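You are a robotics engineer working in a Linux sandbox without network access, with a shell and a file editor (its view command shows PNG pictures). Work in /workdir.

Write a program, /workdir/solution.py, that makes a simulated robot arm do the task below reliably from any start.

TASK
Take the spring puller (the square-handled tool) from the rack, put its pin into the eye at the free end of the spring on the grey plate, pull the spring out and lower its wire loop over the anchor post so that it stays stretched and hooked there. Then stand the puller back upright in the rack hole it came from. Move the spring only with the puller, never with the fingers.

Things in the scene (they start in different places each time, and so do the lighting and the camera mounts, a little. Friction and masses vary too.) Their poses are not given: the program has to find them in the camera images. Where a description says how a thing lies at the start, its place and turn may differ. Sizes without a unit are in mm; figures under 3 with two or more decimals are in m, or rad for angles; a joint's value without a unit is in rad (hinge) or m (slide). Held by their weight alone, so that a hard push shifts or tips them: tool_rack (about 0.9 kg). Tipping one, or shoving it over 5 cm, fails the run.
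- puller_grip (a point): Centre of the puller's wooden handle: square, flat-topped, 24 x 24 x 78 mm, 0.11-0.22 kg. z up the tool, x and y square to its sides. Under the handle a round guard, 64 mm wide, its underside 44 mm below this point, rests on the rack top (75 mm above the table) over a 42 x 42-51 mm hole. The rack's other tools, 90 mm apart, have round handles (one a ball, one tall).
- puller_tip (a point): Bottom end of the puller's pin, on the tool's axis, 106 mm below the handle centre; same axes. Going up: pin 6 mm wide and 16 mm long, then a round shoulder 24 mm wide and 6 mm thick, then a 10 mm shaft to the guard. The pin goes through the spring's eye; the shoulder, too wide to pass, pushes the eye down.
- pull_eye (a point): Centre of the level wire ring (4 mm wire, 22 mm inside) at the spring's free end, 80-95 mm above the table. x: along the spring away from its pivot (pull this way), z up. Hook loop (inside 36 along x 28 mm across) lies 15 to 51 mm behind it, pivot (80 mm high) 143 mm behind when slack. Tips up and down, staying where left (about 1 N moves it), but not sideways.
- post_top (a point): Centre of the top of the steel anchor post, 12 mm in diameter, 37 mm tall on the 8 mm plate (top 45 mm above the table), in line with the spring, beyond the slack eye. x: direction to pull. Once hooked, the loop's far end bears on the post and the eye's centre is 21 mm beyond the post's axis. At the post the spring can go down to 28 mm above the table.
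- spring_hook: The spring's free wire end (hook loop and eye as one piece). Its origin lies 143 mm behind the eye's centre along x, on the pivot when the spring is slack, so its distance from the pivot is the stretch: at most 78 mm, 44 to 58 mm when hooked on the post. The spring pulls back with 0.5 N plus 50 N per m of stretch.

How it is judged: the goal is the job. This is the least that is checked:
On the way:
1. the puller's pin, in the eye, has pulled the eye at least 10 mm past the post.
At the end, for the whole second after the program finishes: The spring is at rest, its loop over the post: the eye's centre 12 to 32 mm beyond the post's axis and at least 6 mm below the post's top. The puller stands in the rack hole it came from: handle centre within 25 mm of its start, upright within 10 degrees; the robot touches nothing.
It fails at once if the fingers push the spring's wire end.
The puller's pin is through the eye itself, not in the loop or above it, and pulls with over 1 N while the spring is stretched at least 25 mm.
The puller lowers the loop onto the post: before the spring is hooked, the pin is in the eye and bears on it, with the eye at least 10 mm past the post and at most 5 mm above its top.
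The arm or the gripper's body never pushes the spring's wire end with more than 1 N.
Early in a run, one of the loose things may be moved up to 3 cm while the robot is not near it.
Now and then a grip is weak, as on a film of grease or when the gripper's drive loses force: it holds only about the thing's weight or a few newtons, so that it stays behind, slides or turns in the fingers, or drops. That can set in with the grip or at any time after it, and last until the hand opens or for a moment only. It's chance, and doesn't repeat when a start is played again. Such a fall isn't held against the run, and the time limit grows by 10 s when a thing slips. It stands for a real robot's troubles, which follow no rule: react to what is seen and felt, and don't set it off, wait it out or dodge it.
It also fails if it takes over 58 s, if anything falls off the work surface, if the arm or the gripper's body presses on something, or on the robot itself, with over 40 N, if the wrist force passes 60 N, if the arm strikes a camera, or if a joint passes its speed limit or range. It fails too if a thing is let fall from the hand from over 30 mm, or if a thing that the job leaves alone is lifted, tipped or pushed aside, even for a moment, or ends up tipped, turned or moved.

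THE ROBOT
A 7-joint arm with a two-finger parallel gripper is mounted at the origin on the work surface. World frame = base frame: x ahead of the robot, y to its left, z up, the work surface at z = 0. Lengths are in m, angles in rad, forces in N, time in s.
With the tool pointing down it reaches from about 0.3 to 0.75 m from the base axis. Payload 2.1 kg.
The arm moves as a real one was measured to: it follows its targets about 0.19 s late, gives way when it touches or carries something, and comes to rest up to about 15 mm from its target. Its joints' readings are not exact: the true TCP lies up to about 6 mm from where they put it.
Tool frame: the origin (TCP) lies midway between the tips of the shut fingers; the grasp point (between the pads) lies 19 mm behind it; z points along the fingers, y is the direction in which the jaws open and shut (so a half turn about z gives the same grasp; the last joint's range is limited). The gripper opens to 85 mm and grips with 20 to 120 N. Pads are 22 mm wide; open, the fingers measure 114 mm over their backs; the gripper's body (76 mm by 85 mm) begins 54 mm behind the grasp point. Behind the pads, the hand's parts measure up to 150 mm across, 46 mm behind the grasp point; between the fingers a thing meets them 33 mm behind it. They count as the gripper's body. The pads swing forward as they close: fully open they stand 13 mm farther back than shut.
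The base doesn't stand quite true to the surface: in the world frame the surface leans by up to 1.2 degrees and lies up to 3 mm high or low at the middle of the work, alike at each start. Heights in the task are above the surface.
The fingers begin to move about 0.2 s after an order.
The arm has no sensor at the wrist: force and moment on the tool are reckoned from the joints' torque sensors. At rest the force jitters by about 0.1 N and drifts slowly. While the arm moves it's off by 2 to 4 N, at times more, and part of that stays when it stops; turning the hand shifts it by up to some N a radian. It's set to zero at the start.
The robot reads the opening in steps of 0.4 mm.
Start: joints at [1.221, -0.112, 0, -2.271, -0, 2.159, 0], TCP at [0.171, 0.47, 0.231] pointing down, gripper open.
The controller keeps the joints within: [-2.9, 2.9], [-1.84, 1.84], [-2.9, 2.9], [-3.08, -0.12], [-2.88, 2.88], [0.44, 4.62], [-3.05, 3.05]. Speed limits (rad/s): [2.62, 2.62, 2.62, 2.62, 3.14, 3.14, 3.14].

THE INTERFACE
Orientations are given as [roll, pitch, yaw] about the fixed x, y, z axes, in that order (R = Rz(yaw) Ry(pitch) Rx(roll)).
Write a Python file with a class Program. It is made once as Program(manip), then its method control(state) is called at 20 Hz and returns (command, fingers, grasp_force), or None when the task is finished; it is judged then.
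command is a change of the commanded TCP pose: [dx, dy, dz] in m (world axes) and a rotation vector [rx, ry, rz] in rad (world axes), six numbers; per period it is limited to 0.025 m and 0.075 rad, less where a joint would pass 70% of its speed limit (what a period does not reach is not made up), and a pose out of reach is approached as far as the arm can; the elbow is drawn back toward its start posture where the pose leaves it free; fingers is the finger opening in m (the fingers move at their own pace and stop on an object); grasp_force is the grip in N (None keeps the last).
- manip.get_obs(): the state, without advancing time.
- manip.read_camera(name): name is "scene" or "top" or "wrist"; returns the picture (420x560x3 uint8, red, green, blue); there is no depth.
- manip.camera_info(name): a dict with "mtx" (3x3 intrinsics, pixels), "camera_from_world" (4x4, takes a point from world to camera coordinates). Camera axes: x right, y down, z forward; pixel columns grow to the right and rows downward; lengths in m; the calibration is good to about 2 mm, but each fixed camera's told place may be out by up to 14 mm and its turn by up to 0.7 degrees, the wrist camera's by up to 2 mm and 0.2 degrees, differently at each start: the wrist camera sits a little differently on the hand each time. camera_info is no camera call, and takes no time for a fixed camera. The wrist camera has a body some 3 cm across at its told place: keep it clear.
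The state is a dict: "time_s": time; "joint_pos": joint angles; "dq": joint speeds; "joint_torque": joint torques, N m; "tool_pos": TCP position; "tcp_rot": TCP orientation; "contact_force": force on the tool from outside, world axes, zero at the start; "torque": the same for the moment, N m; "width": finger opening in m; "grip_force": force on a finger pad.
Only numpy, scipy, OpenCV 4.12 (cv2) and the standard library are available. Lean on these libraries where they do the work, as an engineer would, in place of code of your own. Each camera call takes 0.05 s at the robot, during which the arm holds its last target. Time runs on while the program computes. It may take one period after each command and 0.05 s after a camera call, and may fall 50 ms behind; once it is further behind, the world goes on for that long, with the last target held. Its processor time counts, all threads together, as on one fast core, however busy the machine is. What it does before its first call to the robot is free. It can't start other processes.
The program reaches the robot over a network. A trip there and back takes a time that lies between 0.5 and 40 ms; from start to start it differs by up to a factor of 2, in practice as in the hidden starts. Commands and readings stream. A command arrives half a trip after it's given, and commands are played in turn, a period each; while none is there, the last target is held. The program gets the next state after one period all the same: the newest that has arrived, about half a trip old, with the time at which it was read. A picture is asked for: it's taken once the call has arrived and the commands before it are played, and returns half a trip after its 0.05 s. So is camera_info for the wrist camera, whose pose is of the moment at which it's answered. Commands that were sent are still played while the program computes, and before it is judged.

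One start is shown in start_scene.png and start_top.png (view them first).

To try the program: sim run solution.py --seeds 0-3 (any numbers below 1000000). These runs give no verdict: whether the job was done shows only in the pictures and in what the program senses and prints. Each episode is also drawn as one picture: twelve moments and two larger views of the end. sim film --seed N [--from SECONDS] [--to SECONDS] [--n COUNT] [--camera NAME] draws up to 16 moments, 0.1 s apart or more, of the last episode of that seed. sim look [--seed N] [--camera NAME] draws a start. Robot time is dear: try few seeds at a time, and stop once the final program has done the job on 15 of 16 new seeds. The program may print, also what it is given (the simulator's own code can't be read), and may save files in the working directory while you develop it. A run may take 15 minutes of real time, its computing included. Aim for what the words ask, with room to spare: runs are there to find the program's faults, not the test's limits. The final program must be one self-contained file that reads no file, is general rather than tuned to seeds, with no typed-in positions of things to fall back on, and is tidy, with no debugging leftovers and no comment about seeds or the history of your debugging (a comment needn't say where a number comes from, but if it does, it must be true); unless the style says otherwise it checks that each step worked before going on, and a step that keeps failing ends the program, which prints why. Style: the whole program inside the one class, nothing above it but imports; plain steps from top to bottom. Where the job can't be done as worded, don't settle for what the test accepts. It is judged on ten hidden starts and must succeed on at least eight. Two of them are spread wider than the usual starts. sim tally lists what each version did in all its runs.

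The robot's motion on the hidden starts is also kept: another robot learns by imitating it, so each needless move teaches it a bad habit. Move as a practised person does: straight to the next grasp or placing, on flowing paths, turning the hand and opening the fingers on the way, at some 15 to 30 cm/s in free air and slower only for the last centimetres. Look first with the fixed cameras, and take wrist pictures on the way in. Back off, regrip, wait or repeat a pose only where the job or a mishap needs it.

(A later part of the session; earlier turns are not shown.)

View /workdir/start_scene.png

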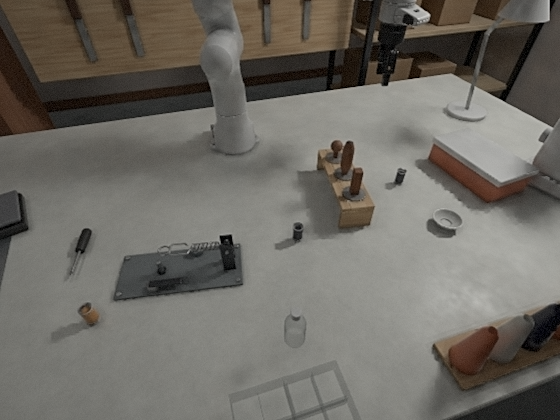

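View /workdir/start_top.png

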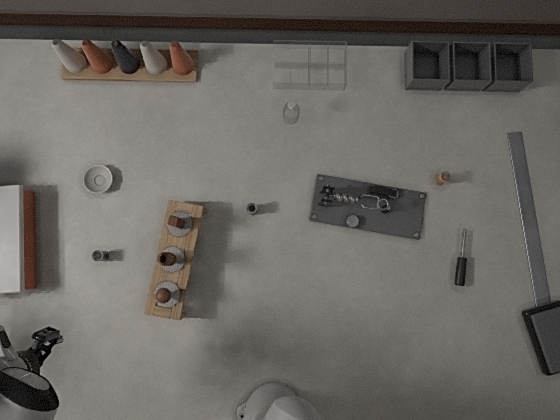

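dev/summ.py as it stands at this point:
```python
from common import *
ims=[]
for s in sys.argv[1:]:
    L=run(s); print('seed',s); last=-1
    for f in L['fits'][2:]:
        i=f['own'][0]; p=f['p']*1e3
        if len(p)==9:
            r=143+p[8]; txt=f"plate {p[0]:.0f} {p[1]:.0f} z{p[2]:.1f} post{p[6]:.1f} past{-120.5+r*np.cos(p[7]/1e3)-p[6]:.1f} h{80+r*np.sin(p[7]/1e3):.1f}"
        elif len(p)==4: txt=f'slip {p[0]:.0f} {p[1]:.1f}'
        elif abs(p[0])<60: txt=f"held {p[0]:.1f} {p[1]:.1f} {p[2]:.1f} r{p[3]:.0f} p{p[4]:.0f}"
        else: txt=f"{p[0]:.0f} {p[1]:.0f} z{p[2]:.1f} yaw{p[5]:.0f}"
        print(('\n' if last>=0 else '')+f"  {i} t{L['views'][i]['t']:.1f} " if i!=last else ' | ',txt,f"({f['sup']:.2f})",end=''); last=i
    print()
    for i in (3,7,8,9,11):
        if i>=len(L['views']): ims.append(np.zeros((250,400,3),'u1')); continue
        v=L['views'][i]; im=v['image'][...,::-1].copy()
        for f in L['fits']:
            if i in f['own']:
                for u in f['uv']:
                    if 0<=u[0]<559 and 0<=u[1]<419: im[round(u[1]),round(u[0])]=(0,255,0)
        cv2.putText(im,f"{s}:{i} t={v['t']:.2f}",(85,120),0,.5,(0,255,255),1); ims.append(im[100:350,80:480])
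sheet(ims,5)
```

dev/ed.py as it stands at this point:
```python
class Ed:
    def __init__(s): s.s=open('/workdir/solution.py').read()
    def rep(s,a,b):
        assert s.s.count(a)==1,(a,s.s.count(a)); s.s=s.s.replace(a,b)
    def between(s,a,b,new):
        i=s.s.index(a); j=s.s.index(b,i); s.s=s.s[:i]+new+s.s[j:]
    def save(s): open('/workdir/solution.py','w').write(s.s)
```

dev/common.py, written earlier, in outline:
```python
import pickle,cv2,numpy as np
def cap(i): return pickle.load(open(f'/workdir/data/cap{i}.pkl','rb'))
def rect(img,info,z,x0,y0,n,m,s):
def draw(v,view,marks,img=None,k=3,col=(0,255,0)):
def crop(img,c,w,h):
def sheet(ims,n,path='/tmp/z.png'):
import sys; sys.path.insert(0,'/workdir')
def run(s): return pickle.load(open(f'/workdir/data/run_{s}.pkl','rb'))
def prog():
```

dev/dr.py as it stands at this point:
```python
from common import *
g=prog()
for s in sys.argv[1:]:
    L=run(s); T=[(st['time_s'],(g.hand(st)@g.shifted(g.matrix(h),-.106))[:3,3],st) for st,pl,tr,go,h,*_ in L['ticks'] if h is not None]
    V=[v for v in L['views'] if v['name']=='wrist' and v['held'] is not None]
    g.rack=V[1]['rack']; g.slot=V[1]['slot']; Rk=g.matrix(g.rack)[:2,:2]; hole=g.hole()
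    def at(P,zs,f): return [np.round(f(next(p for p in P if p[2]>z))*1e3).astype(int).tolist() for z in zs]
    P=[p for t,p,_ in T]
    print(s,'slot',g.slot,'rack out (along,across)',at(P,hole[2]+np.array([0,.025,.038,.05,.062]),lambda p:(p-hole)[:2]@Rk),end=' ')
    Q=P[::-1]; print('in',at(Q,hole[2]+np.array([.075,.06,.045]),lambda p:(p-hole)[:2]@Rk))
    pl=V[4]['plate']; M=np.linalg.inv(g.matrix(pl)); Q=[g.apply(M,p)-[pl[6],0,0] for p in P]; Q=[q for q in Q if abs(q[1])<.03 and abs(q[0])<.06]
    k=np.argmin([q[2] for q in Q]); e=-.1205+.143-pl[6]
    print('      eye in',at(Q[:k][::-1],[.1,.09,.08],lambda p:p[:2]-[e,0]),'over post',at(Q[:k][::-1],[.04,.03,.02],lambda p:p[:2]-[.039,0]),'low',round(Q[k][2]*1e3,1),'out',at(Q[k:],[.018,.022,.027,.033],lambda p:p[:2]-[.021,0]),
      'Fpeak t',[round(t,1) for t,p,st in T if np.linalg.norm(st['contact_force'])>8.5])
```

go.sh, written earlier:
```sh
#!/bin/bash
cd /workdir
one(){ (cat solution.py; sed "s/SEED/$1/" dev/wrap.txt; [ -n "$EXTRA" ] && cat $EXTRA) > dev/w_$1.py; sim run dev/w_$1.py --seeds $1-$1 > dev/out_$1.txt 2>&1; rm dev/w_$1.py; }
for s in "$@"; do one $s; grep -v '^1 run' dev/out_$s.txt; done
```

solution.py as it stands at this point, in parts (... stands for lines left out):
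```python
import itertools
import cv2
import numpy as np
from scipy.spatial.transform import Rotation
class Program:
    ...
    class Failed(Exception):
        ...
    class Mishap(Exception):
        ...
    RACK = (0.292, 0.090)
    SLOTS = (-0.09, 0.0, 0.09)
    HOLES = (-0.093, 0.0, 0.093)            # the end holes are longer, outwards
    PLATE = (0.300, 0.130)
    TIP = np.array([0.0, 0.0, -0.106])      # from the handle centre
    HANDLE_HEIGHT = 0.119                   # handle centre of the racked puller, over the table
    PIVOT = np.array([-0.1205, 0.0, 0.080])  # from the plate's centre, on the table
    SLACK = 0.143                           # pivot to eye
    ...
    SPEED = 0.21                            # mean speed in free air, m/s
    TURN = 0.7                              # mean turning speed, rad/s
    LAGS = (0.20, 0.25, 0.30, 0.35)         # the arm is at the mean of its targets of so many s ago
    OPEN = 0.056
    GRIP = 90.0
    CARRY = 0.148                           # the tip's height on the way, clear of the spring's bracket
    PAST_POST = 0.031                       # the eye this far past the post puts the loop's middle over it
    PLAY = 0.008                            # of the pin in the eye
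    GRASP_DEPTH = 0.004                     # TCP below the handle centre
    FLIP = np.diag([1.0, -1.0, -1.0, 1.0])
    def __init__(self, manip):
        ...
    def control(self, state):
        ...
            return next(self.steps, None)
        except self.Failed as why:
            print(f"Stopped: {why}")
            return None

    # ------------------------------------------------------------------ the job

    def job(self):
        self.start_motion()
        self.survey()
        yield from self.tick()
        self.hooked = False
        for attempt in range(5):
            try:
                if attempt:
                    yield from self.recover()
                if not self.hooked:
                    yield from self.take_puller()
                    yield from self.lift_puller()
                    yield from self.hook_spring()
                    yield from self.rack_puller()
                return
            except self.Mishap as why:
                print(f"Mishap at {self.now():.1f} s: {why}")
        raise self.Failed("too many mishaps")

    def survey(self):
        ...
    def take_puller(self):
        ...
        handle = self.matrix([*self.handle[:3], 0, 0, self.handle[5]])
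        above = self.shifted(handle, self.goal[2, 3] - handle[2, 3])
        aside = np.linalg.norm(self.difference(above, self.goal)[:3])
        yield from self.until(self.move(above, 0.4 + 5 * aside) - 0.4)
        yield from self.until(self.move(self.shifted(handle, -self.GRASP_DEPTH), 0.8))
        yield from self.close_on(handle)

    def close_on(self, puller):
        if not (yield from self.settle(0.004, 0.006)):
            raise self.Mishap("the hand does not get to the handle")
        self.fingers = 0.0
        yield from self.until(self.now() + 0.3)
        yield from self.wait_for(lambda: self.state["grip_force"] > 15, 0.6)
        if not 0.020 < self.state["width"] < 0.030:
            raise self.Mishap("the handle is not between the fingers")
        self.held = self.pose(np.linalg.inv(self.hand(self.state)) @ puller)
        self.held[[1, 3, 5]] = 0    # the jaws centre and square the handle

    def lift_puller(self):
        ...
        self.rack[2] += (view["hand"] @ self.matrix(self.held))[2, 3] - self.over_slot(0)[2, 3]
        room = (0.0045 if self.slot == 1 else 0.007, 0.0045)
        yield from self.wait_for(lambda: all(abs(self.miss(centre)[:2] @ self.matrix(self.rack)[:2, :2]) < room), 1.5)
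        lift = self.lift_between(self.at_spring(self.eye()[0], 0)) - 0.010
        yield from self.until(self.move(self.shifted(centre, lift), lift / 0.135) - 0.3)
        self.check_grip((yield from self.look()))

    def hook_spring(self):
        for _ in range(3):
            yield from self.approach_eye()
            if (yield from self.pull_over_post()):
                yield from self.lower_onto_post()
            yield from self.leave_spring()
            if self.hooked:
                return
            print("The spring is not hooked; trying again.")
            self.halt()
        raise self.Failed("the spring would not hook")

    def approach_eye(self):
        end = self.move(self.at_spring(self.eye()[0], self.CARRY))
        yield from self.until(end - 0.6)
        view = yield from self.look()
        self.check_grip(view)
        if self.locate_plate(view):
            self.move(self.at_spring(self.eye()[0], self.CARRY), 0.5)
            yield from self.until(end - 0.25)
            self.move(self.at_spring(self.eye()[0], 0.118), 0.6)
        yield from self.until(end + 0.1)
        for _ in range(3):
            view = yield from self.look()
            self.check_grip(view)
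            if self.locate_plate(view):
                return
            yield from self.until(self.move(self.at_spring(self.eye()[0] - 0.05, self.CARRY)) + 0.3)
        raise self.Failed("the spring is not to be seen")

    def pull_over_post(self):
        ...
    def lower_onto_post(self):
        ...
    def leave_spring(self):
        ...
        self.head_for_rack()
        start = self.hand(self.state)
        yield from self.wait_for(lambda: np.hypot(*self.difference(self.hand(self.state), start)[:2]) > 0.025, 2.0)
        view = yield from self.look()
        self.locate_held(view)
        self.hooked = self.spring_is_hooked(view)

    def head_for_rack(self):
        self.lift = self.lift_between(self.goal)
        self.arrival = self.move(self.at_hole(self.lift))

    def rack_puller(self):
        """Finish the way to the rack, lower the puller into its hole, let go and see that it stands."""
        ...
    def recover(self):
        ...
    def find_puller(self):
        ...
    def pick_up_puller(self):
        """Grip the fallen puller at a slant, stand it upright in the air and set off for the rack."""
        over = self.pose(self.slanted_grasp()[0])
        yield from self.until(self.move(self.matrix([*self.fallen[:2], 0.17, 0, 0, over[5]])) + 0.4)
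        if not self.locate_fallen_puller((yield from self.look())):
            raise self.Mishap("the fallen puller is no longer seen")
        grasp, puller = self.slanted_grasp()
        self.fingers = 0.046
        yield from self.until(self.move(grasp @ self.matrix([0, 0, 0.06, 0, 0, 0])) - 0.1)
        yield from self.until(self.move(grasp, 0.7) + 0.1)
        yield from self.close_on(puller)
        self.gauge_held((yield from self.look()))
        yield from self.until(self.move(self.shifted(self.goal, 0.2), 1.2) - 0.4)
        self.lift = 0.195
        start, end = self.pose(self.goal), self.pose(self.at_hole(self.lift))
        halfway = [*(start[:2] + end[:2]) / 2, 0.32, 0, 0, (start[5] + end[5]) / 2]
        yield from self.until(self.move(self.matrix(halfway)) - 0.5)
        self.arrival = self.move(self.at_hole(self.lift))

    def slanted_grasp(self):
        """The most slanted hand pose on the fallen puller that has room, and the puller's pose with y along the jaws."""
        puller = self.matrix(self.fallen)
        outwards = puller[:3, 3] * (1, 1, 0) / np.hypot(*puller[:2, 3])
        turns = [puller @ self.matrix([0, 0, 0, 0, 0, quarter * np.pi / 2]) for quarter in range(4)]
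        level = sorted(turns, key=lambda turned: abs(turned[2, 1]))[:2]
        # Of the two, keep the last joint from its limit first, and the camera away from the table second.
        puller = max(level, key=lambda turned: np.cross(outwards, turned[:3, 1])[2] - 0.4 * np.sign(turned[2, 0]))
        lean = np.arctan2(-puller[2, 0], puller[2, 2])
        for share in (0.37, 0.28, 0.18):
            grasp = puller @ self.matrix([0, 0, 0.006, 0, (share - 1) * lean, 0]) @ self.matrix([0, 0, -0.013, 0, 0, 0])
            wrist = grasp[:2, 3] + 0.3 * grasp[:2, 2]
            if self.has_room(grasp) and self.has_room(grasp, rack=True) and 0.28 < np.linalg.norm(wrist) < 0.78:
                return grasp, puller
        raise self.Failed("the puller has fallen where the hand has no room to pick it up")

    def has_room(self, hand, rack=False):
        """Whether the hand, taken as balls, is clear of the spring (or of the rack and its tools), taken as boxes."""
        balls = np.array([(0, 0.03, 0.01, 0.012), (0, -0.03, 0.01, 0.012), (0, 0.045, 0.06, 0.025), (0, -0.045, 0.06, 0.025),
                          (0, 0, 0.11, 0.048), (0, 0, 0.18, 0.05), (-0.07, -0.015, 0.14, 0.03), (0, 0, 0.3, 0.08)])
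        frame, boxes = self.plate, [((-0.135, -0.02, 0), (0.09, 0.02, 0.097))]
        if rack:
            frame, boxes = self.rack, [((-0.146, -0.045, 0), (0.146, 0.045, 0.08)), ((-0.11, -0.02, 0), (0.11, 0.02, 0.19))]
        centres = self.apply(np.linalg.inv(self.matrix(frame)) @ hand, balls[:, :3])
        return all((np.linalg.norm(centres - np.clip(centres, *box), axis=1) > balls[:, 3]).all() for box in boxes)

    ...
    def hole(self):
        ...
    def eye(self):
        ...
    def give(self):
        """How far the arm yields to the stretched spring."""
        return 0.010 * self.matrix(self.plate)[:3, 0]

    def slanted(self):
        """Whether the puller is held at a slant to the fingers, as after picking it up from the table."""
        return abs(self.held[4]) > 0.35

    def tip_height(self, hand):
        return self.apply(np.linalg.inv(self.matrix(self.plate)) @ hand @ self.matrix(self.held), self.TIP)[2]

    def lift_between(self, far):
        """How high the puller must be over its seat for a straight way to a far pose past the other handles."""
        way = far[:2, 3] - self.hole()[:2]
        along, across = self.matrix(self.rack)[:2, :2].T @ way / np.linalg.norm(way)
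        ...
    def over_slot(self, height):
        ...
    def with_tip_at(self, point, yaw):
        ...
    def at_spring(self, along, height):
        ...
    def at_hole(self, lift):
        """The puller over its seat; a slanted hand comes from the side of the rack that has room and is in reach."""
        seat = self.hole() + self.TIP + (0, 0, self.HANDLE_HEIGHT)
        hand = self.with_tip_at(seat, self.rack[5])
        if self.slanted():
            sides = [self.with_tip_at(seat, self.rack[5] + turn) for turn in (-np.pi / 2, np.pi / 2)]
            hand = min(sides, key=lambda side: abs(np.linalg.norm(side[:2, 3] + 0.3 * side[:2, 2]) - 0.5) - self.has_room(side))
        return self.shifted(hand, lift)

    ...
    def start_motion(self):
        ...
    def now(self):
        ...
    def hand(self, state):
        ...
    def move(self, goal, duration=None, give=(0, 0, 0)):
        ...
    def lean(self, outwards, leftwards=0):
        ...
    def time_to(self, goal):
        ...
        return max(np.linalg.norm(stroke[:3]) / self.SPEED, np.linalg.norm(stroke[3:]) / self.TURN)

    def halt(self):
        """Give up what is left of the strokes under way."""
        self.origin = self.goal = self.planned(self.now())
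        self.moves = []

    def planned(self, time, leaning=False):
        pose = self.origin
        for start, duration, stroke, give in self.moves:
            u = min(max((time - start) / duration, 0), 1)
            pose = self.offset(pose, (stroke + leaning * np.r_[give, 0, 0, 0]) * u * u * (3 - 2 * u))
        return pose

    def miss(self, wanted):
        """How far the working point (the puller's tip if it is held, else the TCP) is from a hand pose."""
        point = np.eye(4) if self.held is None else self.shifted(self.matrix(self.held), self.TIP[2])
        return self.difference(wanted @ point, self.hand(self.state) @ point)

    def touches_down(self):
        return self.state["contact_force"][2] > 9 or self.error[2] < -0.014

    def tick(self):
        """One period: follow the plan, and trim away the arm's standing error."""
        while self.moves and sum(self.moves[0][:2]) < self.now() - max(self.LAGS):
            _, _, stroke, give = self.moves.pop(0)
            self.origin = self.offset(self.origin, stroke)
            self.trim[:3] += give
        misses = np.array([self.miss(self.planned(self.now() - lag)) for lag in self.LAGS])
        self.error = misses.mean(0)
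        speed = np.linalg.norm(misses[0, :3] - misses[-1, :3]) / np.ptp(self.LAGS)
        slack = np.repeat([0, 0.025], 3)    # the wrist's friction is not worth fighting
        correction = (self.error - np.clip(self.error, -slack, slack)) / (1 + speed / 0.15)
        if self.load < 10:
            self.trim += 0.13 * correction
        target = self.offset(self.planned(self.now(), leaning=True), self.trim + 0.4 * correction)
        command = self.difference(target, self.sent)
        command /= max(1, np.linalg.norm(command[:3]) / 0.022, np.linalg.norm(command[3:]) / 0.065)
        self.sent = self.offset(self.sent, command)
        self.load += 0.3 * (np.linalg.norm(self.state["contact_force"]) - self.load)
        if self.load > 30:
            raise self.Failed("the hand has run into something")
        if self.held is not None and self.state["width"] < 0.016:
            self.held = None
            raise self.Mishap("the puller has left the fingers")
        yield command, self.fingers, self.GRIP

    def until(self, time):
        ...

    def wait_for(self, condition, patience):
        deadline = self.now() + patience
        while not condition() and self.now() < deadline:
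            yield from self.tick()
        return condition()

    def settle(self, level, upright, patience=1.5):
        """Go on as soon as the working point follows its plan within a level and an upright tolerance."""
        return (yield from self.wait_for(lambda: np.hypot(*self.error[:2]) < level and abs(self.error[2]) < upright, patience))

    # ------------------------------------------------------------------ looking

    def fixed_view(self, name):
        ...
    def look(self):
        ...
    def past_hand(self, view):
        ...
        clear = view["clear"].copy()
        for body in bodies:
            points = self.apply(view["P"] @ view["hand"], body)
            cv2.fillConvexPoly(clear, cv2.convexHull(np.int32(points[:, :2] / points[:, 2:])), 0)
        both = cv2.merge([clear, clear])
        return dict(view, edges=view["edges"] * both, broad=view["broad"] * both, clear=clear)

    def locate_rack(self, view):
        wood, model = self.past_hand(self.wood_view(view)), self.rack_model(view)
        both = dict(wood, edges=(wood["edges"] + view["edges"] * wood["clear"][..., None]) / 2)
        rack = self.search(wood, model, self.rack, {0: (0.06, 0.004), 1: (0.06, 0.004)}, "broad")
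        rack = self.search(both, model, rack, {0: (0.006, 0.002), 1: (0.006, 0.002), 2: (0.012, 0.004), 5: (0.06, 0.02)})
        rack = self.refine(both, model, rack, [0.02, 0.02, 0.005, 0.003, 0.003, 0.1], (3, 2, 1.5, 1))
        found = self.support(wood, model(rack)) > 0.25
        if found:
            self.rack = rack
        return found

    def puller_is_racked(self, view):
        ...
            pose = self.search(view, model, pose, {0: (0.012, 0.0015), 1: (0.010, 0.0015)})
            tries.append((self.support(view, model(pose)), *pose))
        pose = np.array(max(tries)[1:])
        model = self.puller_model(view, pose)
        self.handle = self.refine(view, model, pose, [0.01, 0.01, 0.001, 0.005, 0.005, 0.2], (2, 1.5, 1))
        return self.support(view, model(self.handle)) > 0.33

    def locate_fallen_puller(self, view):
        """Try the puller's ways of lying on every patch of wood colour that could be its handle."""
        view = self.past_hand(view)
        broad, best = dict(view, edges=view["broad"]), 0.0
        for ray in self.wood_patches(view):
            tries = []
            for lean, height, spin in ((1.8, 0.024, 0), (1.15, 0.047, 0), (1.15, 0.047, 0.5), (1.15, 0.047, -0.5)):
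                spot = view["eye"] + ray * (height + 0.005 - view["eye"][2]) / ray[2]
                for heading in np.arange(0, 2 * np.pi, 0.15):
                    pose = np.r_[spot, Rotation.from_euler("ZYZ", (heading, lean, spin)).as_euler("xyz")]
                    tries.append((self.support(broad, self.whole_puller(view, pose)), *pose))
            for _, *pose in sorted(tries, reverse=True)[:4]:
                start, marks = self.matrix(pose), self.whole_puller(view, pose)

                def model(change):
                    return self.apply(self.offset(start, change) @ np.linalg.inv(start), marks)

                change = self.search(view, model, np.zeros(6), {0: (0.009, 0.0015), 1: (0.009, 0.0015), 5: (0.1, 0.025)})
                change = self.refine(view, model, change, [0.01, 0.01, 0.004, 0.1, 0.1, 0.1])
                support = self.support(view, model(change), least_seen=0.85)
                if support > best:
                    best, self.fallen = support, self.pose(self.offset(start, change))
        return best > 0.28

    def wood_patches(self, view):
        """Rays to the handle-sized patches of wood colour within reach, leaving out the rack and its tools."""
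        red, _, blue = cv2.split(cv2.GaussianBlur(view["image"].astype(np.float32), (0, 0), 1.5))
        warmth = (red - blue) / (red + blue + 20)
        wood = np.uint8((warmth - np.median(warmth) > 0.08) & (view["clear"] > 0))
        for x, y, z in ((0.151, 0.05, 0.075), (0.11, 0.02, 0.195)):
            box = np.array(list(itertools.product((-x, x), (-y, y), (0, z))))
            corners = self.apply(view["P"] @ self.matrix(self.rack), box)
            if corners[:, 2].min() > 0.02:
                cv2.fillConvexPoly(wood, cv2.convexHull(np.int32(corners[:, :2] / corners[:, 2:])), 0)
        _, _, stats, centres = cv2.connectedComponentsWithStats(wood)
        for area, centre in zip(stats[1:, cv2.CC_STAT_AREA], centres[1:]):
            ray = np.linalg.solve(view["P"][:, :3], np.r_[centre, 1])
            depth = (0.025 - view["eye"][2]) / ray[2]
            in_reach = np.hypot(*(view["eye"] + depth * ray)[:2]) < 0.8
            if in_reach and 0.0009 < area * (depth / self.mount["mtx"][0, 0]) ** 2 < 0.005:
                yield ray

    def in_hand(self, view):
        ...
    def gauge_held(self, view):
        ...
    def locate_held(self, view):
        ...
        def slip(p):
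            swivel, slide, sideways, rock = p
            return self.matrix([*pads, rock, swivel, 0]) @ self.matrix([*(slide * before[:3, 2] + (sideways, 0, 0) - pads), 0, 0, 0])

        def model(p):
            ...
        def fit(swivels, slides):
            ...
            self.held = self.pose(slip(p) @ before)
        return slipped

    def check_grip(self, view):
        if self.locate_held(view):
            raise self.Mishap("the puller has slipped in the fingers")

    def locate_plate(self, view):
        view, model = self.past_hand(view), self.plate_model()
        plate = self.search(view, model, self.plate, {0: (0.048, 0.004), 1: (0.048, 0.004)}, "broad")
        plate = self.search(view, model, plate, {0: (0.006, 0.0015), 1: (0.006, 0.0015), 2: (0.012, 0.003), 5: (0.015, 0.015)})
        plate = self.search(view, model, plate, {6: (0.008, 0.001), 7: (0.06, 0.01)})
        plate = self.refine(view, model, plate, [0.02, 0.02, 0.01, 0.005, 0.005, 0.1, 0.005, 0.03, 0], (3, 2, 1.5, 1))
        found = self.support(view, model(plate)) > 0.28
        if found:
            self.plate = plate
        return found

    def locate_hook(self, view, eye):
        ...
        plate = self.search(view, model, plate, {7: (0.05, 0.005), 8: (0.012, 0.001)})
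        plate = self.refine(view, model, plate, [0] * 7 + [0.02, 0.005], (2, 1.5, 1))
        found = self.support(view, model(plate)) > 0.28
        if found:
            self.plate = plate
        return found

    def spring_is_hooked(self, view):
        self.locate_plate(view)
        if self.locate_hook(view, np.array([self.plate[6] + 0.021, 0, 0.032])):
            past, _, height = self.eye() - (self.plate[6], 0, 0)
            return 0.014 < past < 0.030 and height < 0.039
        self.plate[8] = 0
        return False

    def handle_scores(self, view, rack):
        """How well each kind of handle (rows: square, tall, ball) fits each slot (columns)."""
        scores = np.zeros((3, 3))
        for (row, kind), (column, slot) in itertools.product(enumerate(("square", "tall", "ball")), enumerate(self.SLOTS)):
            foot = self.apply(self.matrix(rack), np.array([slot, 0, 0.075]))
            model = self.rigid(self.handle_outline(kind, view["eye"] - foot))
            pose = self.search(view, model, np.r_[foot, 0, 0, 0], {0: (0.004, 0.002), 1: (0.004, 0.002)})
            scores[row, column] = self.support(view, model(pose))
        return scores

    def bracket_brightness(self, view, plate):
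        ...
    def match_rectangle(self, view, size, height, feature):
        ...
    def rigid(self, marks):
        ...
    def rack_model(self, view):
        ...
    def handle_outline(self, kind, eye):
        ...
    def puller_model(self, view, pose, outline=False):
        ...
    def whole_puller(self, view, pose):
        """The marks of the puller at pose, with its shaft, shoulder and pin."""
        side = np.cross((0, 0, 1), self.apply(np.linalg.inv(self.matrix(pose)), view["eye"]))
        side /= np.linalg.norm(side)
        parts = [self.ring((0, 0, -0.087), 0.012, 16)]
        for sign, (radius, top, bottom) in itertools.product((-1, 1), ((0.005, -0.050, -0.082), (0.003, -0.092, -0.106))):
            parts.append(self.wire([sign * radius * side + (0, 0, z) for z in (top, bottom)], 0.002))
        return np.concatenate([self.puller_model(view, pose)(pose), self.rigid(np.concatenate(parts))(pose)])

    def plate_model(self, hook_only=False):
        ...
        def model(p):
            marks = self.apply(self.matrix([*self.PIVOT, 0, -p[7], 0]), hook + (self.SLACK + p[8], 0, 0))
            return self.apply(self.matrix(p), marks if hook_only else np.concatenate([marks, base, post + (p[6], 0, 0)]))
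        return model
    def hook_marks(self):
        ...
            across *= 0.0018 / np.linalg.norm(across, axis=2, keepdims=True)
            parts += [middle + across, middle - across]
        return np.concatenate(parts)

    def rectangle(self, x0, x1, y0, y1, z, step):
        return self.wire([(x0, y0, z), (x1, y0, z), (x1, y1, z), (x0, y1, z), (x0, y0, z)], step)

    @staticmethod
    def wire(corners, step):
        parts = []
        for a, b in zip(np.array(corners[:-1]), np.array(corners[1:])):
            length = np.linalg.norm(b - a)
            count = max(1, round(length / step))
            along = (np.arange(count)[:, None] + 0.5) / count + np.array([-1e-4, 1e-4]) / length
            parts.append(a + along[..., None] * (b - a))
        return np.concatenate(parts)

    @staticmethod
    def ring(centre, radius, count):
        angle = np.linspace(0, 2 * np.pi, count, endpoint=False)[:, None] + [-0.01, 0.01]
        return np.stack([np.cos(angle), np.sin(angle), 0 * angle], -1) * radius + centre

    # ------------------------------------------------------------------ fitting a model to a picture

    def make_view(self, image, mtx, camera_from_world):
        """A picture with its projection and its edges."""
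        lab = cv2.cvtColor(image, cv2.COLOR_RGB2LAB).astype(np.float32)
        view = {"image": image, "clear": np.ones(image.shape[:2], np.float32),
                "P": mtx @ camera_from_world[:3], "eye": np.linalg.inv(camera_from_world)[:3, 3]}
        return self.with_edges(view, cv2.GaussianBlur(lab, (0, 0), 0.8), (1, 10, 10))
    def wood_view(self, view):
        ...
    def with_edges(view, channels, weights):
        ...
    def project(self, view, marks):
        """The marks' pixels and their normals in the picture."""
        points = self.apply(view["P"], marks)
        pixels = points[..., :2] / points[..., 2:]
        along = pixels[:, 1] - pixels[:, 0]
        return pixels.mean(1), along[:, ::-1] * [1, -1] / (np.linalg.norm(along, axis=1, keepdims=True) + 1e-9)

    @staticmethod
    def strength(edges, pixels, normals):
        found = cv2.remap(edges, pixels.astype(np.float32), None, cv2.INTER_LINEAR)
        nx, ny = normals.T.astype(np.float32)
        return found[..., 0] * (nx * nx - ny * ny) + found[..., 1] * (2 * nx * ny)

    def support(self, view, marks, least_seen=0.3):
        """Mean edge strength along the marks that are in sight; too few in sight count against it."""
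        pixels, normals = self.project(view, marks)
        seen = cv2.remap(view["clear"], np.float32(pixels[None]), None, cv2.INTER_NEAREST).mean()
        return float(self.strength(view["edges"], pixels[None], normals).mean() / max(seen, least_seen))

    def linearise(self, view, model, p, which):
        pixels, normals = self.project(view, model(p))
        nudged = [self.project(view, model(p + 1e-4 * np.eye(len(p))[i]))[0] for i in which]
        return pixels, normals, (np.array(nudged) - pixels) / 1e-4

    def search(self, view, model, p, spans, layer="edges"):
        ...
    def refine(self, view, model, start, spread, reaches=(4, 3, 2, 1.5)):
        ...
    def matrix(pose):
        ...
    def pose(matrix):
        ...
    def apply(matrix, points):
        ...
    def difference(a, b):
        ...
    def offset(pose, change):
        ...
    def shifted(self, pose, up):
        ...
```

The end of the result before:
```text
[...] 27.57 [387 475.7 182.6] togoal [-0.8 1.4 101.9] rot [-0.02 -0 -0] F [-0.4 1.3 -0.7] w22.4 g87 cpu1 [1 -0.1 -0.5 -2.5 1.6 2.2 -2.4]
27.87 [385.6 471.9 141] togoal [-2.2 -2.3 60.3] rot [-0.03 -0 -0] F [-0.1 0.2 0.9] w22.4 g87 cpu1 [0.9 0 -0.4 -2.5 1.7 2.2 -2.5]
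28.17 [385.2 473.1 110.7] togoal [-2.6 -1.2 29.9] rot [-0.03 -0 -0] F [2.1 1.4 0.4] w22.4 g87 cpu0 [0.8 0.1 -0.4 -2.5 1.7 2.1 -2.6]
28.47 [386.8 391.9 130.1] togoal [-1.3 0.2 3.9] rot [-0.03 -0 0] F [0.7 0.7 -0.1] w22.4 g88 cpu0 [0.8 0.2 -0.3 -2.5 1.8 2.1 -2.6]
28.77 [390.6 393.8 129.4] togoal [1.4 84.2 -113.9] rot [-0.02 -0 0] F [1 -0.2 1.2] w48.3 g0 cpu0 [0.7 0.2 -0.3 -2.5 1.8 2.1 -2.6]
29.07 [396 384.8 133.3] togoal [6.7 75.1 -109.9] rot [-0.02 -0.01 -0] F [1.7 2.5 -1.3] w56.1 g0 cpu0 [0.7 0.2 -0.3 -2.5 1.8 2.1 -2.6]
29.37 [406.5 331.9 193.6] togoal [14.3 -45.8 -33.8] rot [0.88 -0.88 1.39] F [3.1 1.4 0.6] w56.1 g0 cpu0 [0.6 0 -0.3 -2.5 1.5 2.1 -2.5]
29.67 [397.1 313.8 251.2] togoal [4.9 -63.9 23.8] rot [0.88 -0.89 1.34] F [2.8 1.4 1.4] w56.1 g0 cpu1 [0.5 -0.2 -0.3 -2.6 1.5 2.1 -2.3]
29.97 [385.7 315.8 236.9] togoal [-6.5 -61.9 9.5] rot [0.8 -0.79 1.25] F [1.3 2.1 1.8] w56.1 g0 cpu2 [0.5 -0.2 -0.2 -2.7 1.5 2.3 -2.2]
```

```bash
cd /workdir/dev && cat fal.py; python3 fal.py 21; python3 summ.py 21 | head -30; python3 fal.py 21 >/dev/null
```

View /tmp/z.png

```text
from common import *
ims=[]
for s in sys.argv[1:]:
    L=run(s); V=L['views']
    for i,v in enumerate(V):
        if i>4 and v['held'] is None or (i>4 and abs(v['held'][4])>.3):
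            im=v['image'][...,::-1].copy(); F=[f for f in L['fits'] if i in f['own']]
            if F:
                f=max(F,key=lambda f:f['sup']); print(s,i,np.round([x['sup'] for x in F],2))
                for u in f['uv']:
                    if 0<=u[0]<559 and 0<=u[1]<419: im[round(u[1]),round(u[0])]=(0,255,0)
            cv2.putText(im,f"{s}:{i} t={v['t']:.2f}",(5,20),0,.6,(0,255,255),1); ims.append(im)
sheet(ims,4)
21 6 [0.4 0.3 0.41 0.4 0.13 0.14 0.14 0.1]
21 7 [0.31 0.27 0.22 0.25]
21 8 [0.39 0.39 0.41 0.25 0.17 0.15 0.16 0.12]
21 9 [0.31 0.24 0.24 0.37]
21 10 [0.42]
21 12 [0.36 0.48]
21 13 [0.35]
21 14 [0.36 0.47]
21 22 [0.34 0.49]
seed 21
  2 t1.7  480 380 z7.8 yaw14 (0.54)
  3 t2.2  482 379 z5.0 yaw13 (0.39) |  392 376 z123.9 yaw433 (0.47)
  4 t3.8  held 0.5 0.7 1.6 r6 p-4 (0.44)
  5 t4.6  slip -2 -0.0 (0.42)
  6 t8.0  held -0.3 -0.9 -0.1 r-10 p-49 (0.40) |  held 0.3 1.3 -1.4 r73 p-56 (0.30) |  held -0.3 -0.9 -0.0 r-7 p-47 (0.41) |  held -0.4 -0.9 -0.1 r-16 p-50 (0.40) |  held 3.9 6.9 -0.4 r15 p-1 (0.13) |  held 5.5 7.0 0.2 r-9 p3 (0.14) |  held 6.4 5.5 -0.7 r39 p28 (0.14) |  held 2.2 5.8 0.1 r11 p-21 (0.10)
  7 t10.6  held 1.2 3.9 -1.3 r-13 p-16 (0.31) |  held 0.2 -0.1 5.0 r14 p120 (0.27) |  held -4.1 3.5 -3.9 r4 p-57 (0.22) |  held -1.8 3.9 -0.9 r-6 p-8 (0.25)
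  8 t16.3  held 0.2 -0.7 -0.1 r-3 p-109 (0.39) |  held 0.2 -0.8 -0.0 r3 p-101 (0.39) |  held -0.2 -0.3 -0.5 r1 p-51 (0.41) |  held -0.5 -10.9 -0.4 r9 p-53 (0.25) |  held 2.5 5.0 1.5 r77 p-41 (0.17) |  held 1.9 5.5 1.9 r87 p-13 (0.15) |  held 8.2 5.7 -0.3 r-21 p-22 (0.16) |  held 1.2 0.4 -0.3 r-77 p36 (0.12)
  9 t18.9  held 1.3 4.0 -2.2 r-4 p-14 (0.31) |  held 0.1 4.0 -1.2 r3 p-14 (0.24) |  held -4.2 4.0 -3.1 r2 p-58 (0.24) |  held -0.1 5.2 -4.4 r15 p-20 (0.37)
  10 t21.2  held -7.4 -1.0 12.0 r-3 p1147 (0.42)
  12 t32.0  484 379 z2.2 yaw11 (0.36) |  394 380 z121.0 yaw-5 (0.48)
  13 t32.4  483 378 z4.5 yaw11 (0.35)
  14 t32.9  483 378 z5.6 yaw10 (0.36) |  394 380 z124.5 yaw35 (0.47)
  15 t34.3  held 0.3 0.4 3.4 r-4 p-10 (0.42)
  16 t35.0  slip 36 9.5 (0.39)
  17 t37.8  slip -15 0.6 (0.44) |  plate 610 -256 z4.5 post47.0 past-24.9 h90.8 (0.44)
  18 t38.5  slip -17 0.5 (0.43) |  plate 610 -258 z3.2 post48.1 past-25.8 h86.9 (0.48)
  19 t40.8  slip 43 7.6 (0.39) |  plate 610 -258 z3.2 post48.1 past17.4 h69.3 (0.46)
  20 t43.5  slip 58 7.5 (0.43) |  plate 610 -260 z3.1 post49.3 past15.4 h60.0 (0.44) |  plate 610 -260 z3.1 post49.3 past19.3 h27.4 (0.41)
  21 t45.9  slip 12 -0.8 (0.43)
  22 t48.5  482 378 z5.7 yaw8 (0.34) |  389 376 z124.7 yaw12 (0.49)
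```

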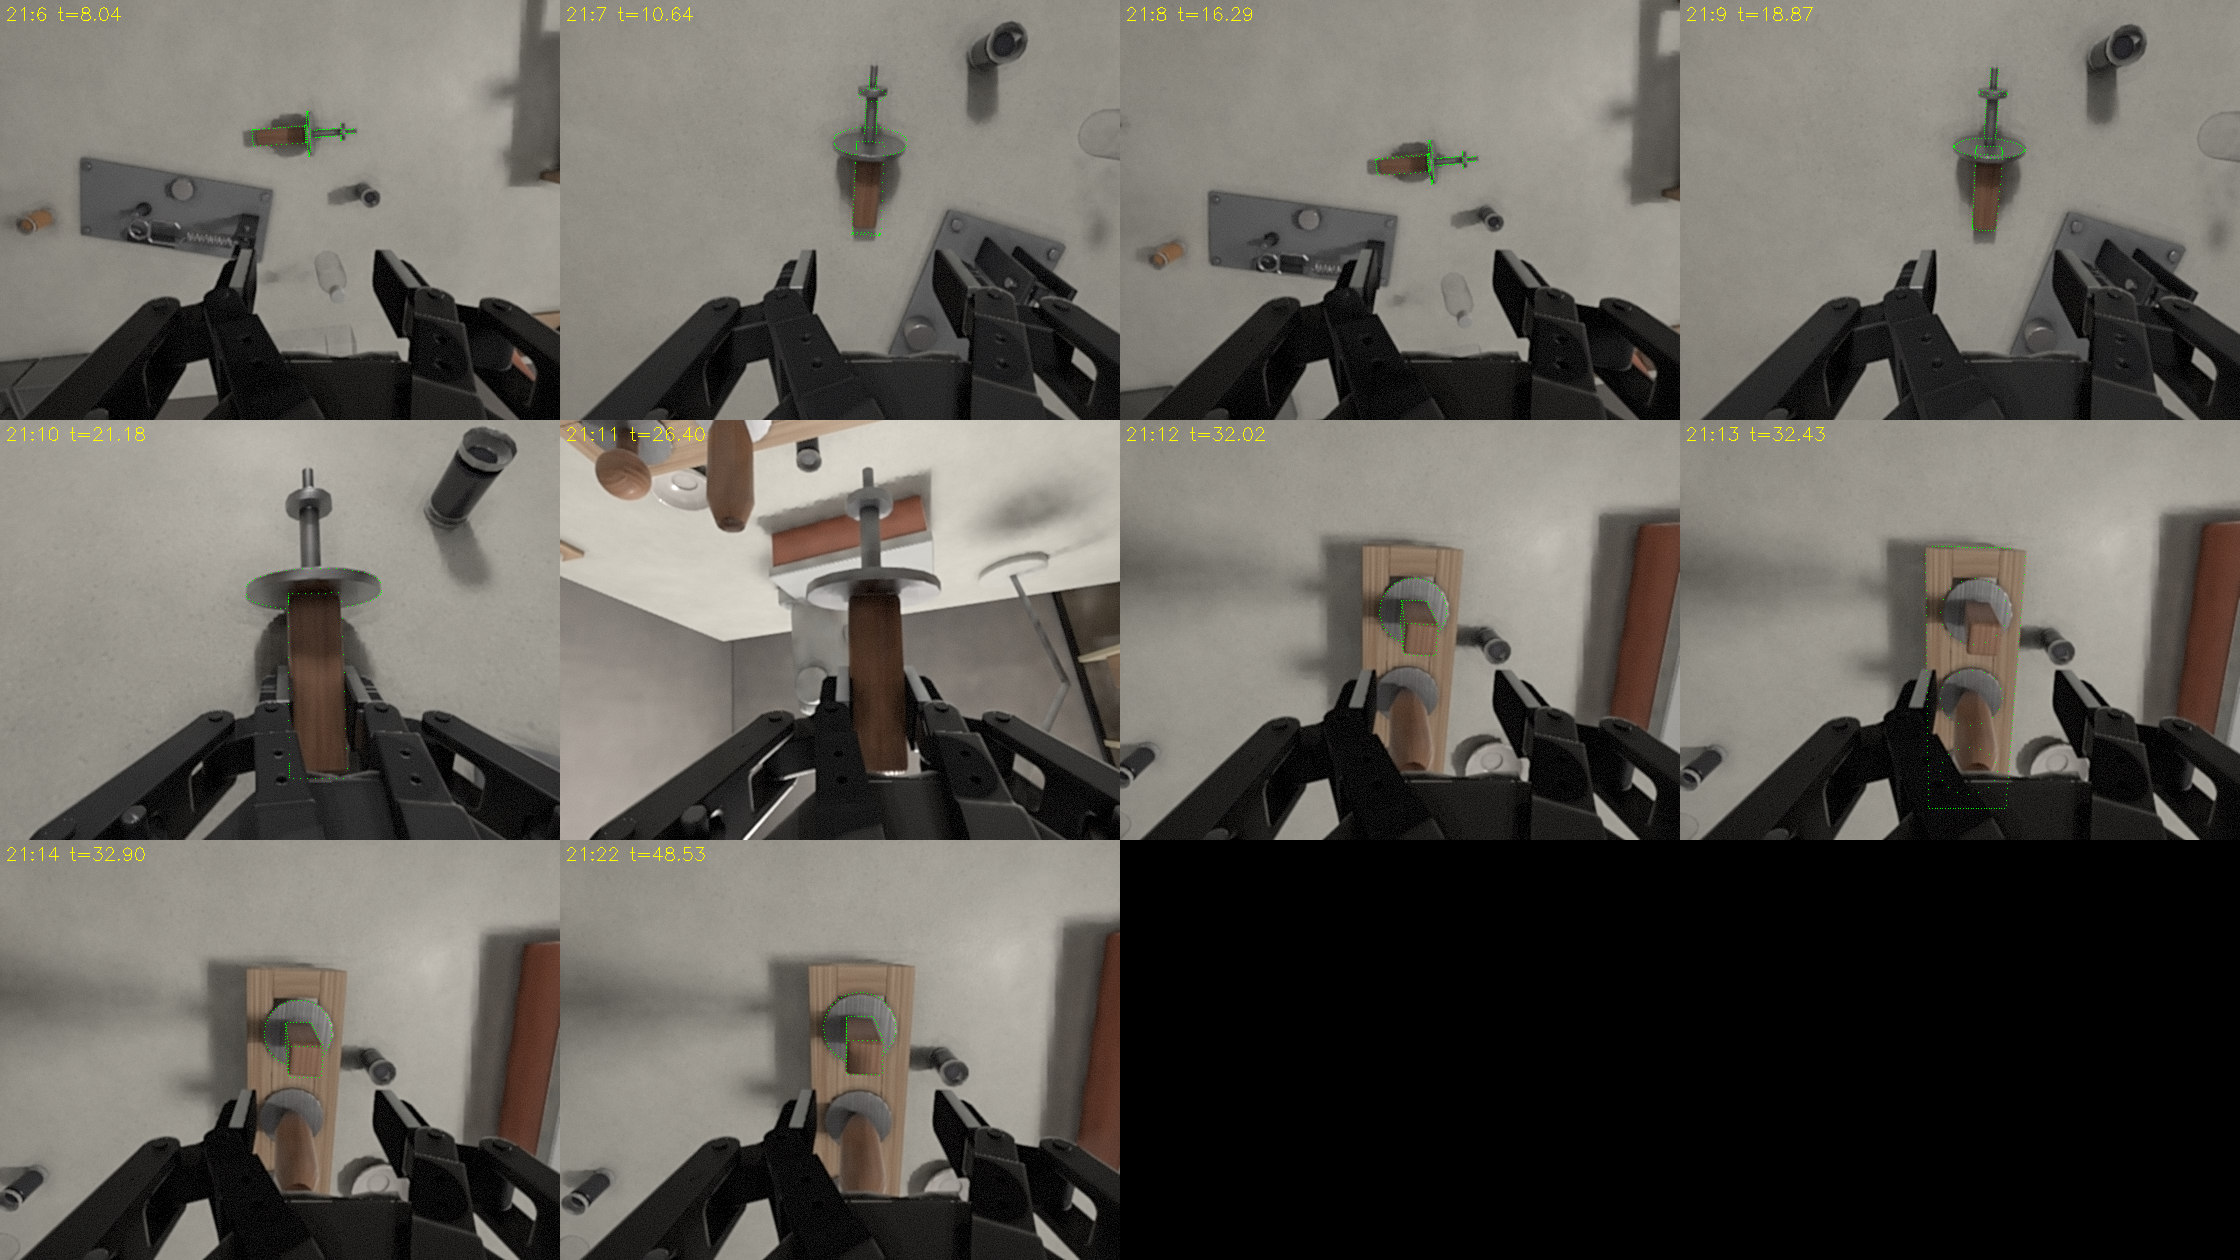

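```bash
cd /workdir/dev && python3 - <<'X'
from ed import Ed
e=Ed()
e.between('''    def locate_fallen_puller''','''    def wood_patches''','''    def locate_fallen_puller(self, view, guesses=()):
        """Try the guesses, and the puller's ways of lying on every patch of wood colour that could be its handle."""
        view = self.past_hand(view)
        broad, guesses, best = dict(view, edges=view["broad"]), list(guesses), 0.0
        ways = ((1.8, 0.024, 0), (1.15, 0.047, 0), (1.15, 0.047, 0.5), (1.15, 0.047, -0.5))
        for ray, (lean, height, spin) in itertools.product(self.wood_patches(view), ways):
            spot = view["eye"] + ray * (height + 0.005 - view["eye"][2]) / ray[2]
            poses = [np.r_[spot, Rotation.from_euler("ZYZ", (heading, lean, spin)).as_euler("xyz")]
                     for heading in np.arange(0, 2 * np.pi, 0.15)]
            guesses += sorted(poses, key=lambda pose: self.support(broad, self.whole_puller(view, pose)))[-2:]
        for guess in guesses:
            start, marks = self.matrix(guess), self.whole_puller(view, guess)

            def model(change):
                return self.apply(self.offset(start, change) @ np.linalg.inv(start), marks)

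            change = self.search(view, model, np.zeros(6), {0: (0.012, 0.0015), 1: (0.012, 0.0015), 5: (0.1, 0.025)})
            change = self.refine(view, model, change, [0.01, 0.01, 0.004, 0.1, 0.1, 0.1])
            support = self.support(view, model(change), least_seen=0.85)
            if support > best:
                best, self.fallen = support, self.pose(self.offset(start, change))
        return best > 0.28

''')
e.rep('''        if not self.locate_fallen_puller((yield from self.look())):
            raise self.Mishap("the fallen''','''        if not self.locate_fallen_puller((yield from self.look()), [self.fallen]):
            raise self.Mishap("the fallen''')
e.save()
X
cat > t13.py <<'X'
from common import *
import time
for s,pairs in (('21',((6,7),(8,9))),('17',((6,),)),('18',((6,),))):
    L=run(s); g=prog(); g.mount=L['mount']
    for pr in pairs:
        gs=[]
        for i in pr:
            if i>=len(L['views']): continue
            t=time.process_time(); v=view(g,L['views'][i]); ok=g.locate_fallen_puller(v,gs); gs=[g.fallen] if ok else []
            print(s,i,ok,g.fallen[:3]*1e3,np.arccos(g.matrix(g.fallen)[2,2]),g.support(g.past_hand(v),g.whole_puller(v,g.fallen)),time.process_time()-t)
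X
python3 t13.py
```

```text
21 6 True [507.9 -78.07 28.97] 1.791319203291423 0.378731906414032 2.2925161029999996
21 7 True [510 -70.63 25.77] 1.8179532022517972 0.3440527021884918 1.2303050079999998
21 8 True [508 -78.16 28.98] 1.8000691055768252 0.39360132813453674 2.157833687
21 9 True [510.3 -68.07 28.69] 1.873956126161404 0.36322683095932007 1.176145119
Traceback (most recent call last):
  File "/workdir/dev/t13.py", line 10, in <module>
    print(s,i,ok,g.fallen[:3]*1e3,np.arccos(g.matrix(g.fallen)[2,2]),g.support(g.past_hand(v),g.whole_puller(v,g.fallen)),time.process_time()-t)
                 ^^^^^^^^
AttributeError: 'Program' object has no attribute 'fallen'. Did you mean: 'Failed'?
```

```bash
cd /workdir/dev && cat > ld.py <<'X'
from common import *
for s in sys.argv[1:]:
    T=run(s)['ticks']; l=0; o=[]
    for k in T: l+=.3*(np.linalg.norm(k[0]['contact_force'])-l); o.append(l)
    i=np.argmax(o); print(s,f"max load {o[i]:.1f} at {T[i][0]['time_s']:.1f} of {T[-1][0]['time_s']:.1f}; p95 {np.percentile(o,95):.1f}; trim max",np.round(np.abs([k[2] for k in T]).max(0)*1e3))
X
python3 ld.py 2 4 7 8 9 10 11 12 13 14 15 16 19 20; awk 'length>120{print FILENAME":"FNR": "length}' ../solution.py; python3 -m pyflakes ../solution.py 2>&1 | head -3
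```

```text
2 max load 6.1 at 3.4 of 16.5; p95 4.2; trim max [8 14 10 19 19 11]
4 max load 9.6 at 8.2 of 14.3; p95 8.4; trim max [6 12 8 16 16 11]
7 max load 7.7 at 14.2 of 15.2; p95 4.6; trim max [7 14 8 19 17 10]
8 max load 8.9 at 9.7 of 16.6; p95 8.3; trim max [8 17 10 20 21 10]
9 max load 5.4 at 10.4 of 16.1; p95 4.9; trim max [10 12 8 0 6 0]
10 max load 4.4 at 9.6 of 15.7; p95 4.0; trim max [6 17 8 20 16 14]
11 max load 7.0 at 3.5 of 14.8; p95 3.2; trim max [8 12 8 15 20 10]
12 max load 5.8 at 9.2 of 15.6; p95 5.1; trim max [7 17 9 22 18 13]
13 max load 9.4 at 3.8 of 15.6; p95 6.3; trim max [8 16 9 2 4 0]
14 max load 6.1 at 3.7 of 17.4; p95 4.7; trim max [10 19 10 4 1 1]
15 max load 6.1 at 3.5 of 17.1; p95 3.6; trim max [9 15 10 3 1 0]
16 max load 7.4 at 3.9 of 20.1; p95 4.7; trim max [8 13 23 0 2 0]
19 max load 9.5 at 14.2 of 15.4; p95 5.3; trim max [9 10 8 0 1 0]
20 max load 8.0 at 4.0 of 27.3; p95 5.1; trim max [9 23 9 1 4 17]
../solution.py:325: 121
../solution.py:342: 125
../solution.py:346: 124
../solution.py:399: 128
../solution.py:492: 127
../solution.py:531: 121
../solution.py:618: 133
../solution.py:646: 127
../solution.py:677: 123
../solution.py:761: 122
../solution.py:776: 121
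```

```bash
cd /workdir/dev && python3 - <<'X'
from ed import Ed
e=Ed()
e.rep("        if self.load < 10:\n","        if self.load < 14:    # not against something solid\n")
e.rep('''The most slanted hand pose on the fallen puller that has room, and the puller's pose with y along the jaws.''','''The most slanted grasp of the fallen puller that has room, and the puller's pose with y along the jaws.''')
e.rep('''        balls = np.array([(0, 0.03, 0.01, 0.012), (0, -0.03, 0.01, 0.012), (0, 0.045, 0.06, 0.025), (0, -0.045, 0.06, 0.025),
                          (0, 0, 0.11, 0.048), (0, 0, 0.18, 0.05), (-0.07, -0.015, 0.14, 0.03), (0, 0, 0.3, 0.08)])
''','''        balls = np.array([(0, 0.03, 0.01, 0.012), (0, -0.03, 0.01, 0.012),                  # finger tips
                          (0, 0.045, 0.06, 0.025), (0, -0.045, 0.06, 0.025),                # knuckles
                          (0, 0, 0.11, 0.048), (0, 0, 0.18, 0.05), (0, 0, 0.3, 0.08),       # body and wrist
                          (-0.07, -0.015, 0.14, 0.03)])                                     # camera
''')
e.rep('''            frame, boxes = self.rack, [((-0.146, -0.045, 0), (0.146, 0.045, 0.08)), ((-0.11, -0.02, 0), (0.11, 0.02, 0.19))]
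''','''            frame = self.rack
            boxes = [((-0.146, -0.045, 0), (0.146, 0.045, 0.08)), ((-0.11, -0.02, 0), (0.11, 0.02, 0.19))]
''')
e.rep('''            wrist = grasp[:2, 3] + 0.3 * grasp[:2, 2]
            if self.has_room(grasp) and self.has_room(grasp, rack=True) and 0.28 < np.linalg.norm(wrist) < 0.78:
''','''            if self.has_room(grasp) and self.has_room(grasp, rack=True) and 0.28 < self.wrist_reach(grasp) < 0.78:
''')
e.rep("abs(np.linalg.norm(side[:2, 3] + 0.3 * side[:2, 2]) - 0.5)","abs(self.wrist_reach(side) - 0.5)")
e.rep('''    def tip_height(self, hand):
''','''    @staticmethod
    def wrist_reach(hand):
        """How far the arm's wrist is from the base axis."""
        return np.linalg.norm(hand[:2, 3] + 0.3 * hand[:2, 2])

    def tip_height(self, hand):
        """The height of the puller's tip over the table at the plate."""
''')
e.rep('''        return (yield from self.wait_for(lambda: np.hypot(*self.error[:2]) < level and abs(self.error[2]) < upright, patience))
''','''        def on_track():
            return np.hypot(*self.error[:2]) < level and abs(self.error[2]) < upright
        return (yield from self.wait_for(on_track, 1.5))
''')
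e.rep("def settle(self, level, upright, patience=1.5):","def settle(self, level, upright):")
e.rep('''        rack = self.search(both, model, rack, {0: (0.006, 0.002), 1: (0.006, 0.002), 2: (0.012, 0.004), 5: (0.06, 0.02)})
''','''        near = {0: (0.006, 0.002), 1: (0.006, 0.002), 2: (0.012, 0.004), 5: (0.06, 0.02)}
        rack = self.search(both, model, rack, near)
''')
e.rep('''            return self.matrix([*pads, rock, swivel, 0]) @ self.matrix([*(slide * before[:3, 2] + (sideways, 0, 0) - pads), 0, 0, 0])
''','''            shift = slide * before[:3, 2] + (sideways, 0, 0)
            return self.matrix([*pads, rock, swivel, 0]) @ self.matrix([*(shift - pads), 0, 0, 0])
''')
e.rep('''        plate = self.search(view, model, plate, {0: (0.006, 0.0015), 1: (0.006, 0.0015), 2: (0.012, 0.003), 5: (0.015, 0.015)})
''','''        near = {0: (0.006, 0.0015), 1: (0.006, 0.0015), 2: (0.012, 0.003), 5: (0.015, 0.015)}
        plate = self.search(view, model, plate, near)
''')
e.rep('''        for (row, kind), (column, slot) in itertools.product(enumerate(("square", "tall", "ball")), enumerate(self.SLOTS)):
            foot = self.apply(self.matrix(rack), np.array([slot, 0, 0.075]))
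''','''        for (row, kind), column in itertools.product(enumerate(("square", "tall", "ball")), range(3)):
            foot = self.apply(self.matrix(rack), np.array([self.SLOTS[column], 0, 0.075]))
''')
e.rep('''        for sign, (radius, top, bottom) in itertools.product((-1, 1), ((0.005, -0.050, -0.082), (0.003, -0.092, -0.106))):
''','''        rods = ((0.005, -0.050, -0.082), (0.003, -0.092, -0.106))
        for sign, (radius, top, bottom) in itertools.product((-1, 1), rods):
''')
e.rep('''            return self.apply(self.matrix(p), marks if hook_only else np.concatenate([marks, base, post + (p[6], 0, 0)]))
''','''            if not hook_only:
                marks = np.concatenate([marks, base, post + (p[6], 0, 0)])
            return self.apply(self.matrix(p), marks)
''')
for name,doc in {
 "def job(self):":"Survey, take, lift, hook, put back. After a mishap the puller is racked and the job goes on from there.",
 "def close_on(self, puller):":"Close the fingers on the handle of the puller at this pose and check by the opening that they have it.",
 "def hook_spring(self):":"Hook the spring, and try again if the look back shows that it is not hooked.",
 "def approach_eye(self):":"Carry the puller to above the eye, checking the grip and locating the spring on the way in.",
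 "def locate_rack(self, view):":"Find the rack near where it was last seen. Returns whether it is there.",
 "def locate_plate(self, view):":"Find the plate, the post and the spring near where they were last seen. Returns whether they are there.",
 "def spring_is_hooked(self, view):":"Whether the eye is seen just past the post and below its top.",
 "def head_for_rack(self):":"Start the stroke to above the puller's hole.",
 "def touches_down(self):":"Whether something solid stops the descent.",
 "def planned(self, time, leaning=False):":"Where the strokes put the hand at a time; with leaning, where they put the command.",
 "def linearise(self, view, model, p, which):":"The marks' pixels, their normals, and how the pixels move with each of the chosen parameters.",
 "def strength(edges, pixels, normals):":"How strong an edge the picture has at each pixel, across the given normal.",
 "def wire(corners, step):":"Marks along a path of straight pieces.",
 "def ring(centre, radius, count):":"Marks along a level circle.",
}.items(): e.rep(name+"\n",name+'\n        """'+doc+'"""\n')
e.save()
X
cd ..; awk 'length>120{print FILENAME":"FNR": "length}' solution.py; grep -n "settle(" solution.py; for f in $(grep -oP 'def \K\w+' solution.py | sort -u); do c=$(grep -c "\b$f\b" solution.py); [ $c -lt 2 ] && echo unused $f; done; cd dev; ./go.sh 30 31; python3 summ.py 30 31; python3 dr.py 30 31
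```

```text
132:        if not (yield from self.settle(0.004, 0.006)):
192:        yield from self.settle(0.003, 0.008)
216:        yield from self.settle(0.005, 0.01)
218:        yield from self.settle(0.006, 0.004)
221:        yield from self.settle(0.004, 0.01)
249:            yield from self.settle(0.005, 0.02)
505:    def settle(self, level, upright):
unused __init__
unused control
seed 30: ran (17.07 s, 0.09 s of it while the program computed)
  peaks (forces smoothed over 0.04 s; joint_speed as a share of its limit): {'wrist_N': 5.66, 'joint_speed': 0.22}
seed 30 drawn, picture: /workdir/pics/film_61_30.png
seed 31: ran (17.52 s, 0.12 s of it while the program computed)
  peaks (forces smoothed over 0.04 s; joint_speed as a share of its limit): {'wrist_N': 3.64, 'joint_speed': 0.39}
seed 31 drawn, picture: /workdir/pics/film_62_31.png
seed 30
  2 t2.4  508 177 z2.0 yaw-42 (0.57)
  3 t2.8  507 177 z2.3 yaw-39 (0.59) |  596 176 z121.5 yaw26 (0.60)
  4 t4.2  held -0.5 1.0 4.5 r1 p-11 (0.48)
  5 t5.0  slip 15 -0.4 (0.41)
  6 t6.4  slip 47 7.1 (0.48) |  plate 471 -185 z4.5 post46.5 past-25.0 h96.8 (0.37)
  7 t7.1  slip -10 0.1 (0.38) |  plate 471 -185 z1.7 post49.2 past-27.4 h94.0 (0.57)
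  8 t9.0  slip 29 5.8 (0.43) |  plate 471 -185 z1.7 post49.2 past16.7 h72.0 (0.61)
  9 t11.7  slip -8 0.1 (0.39) |  plate 471 -186 z1.5 post48.8 past16.2 h60.8 (0.44) |  plate 471 -186 z1.5 post48.8 past21.5 h28.3 (0.47)
  10 t12.9  slip 34 7.1 (0.48)
  11 t15.5  506 176 z2.9 yaw-38 (0.57) |  599 169 z121.9 yaw-9 (0.56)
seed 31
  2 t1.9  574 239 z4.0 yaw9 (0.58)
  3 t2.4  574 240 z2.5 yaw11 (0.38) |  480 237 z121.5 yaw-541 (0.47)
  4 t3.8  held 1.9 1.9 7.8 r-1 p7 (0.40)
  5 t4.6  slip 7 1.0 (0.38)
  6 t6.1  slip 13 -0.9 (0.38) |  plate 558 -133 z7.5 post46.9 past-24.7 h89.2 (0.42)
  7 t6.7  slip 37 0.4 (0.38) |  plate 559 -136 z3.3 post48.6 past-26.4 h88.4 (0.55)
  8 t9.2  slip 26 -1.1 (0.37) |  plate 559 -136 z3.3 post48.6 past16.2 h71.9 (0.54)
  9 t11.9  slip 37 0.5 (0.35) |  plate 558 -139 z3.0 post48.0 past15.6 h56.7 (0.43) |  plate 558 -139 z3.0 post48.0 past21.2 h30.2 (0.59)
  10 t13.1  slip 21 0.4 (0.42)
  11 t16.0  574 239 z3.9 yaw8 (0.36) |  480 236 z122.9 yaw54 (0.49)
30 slot 2 rack out (along,across) [[-5, 1], [1, -1], [2, 1], [2, 2], [2, 3]] in [[-3, -2], [-2, -1], [-2, 0]]
      eye in [[0, -2], [0, -1], [-1, -1]] over post [[-2, -1], [-1, -1], [0, -1]] low 7.9 out [[2, 3], [2, 4], [2, 4], [1, 4]] Fpeak t [4.2]
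31 slot 0 rack out (along,across) [[-2, -4], [4, 1], [4, 2], [4, 3], [4, 4]] in [[2, 0], [2, 1], [1, 0]]
      eye in [[-1, -3], [0, 3], [0, 2]] over post [[-1, 1], [1, 1], [2, 2]] low 8.7 out [[-1, 6], [-1, 7], [-1, 7], [-2, 7]] Fpeak t []
```

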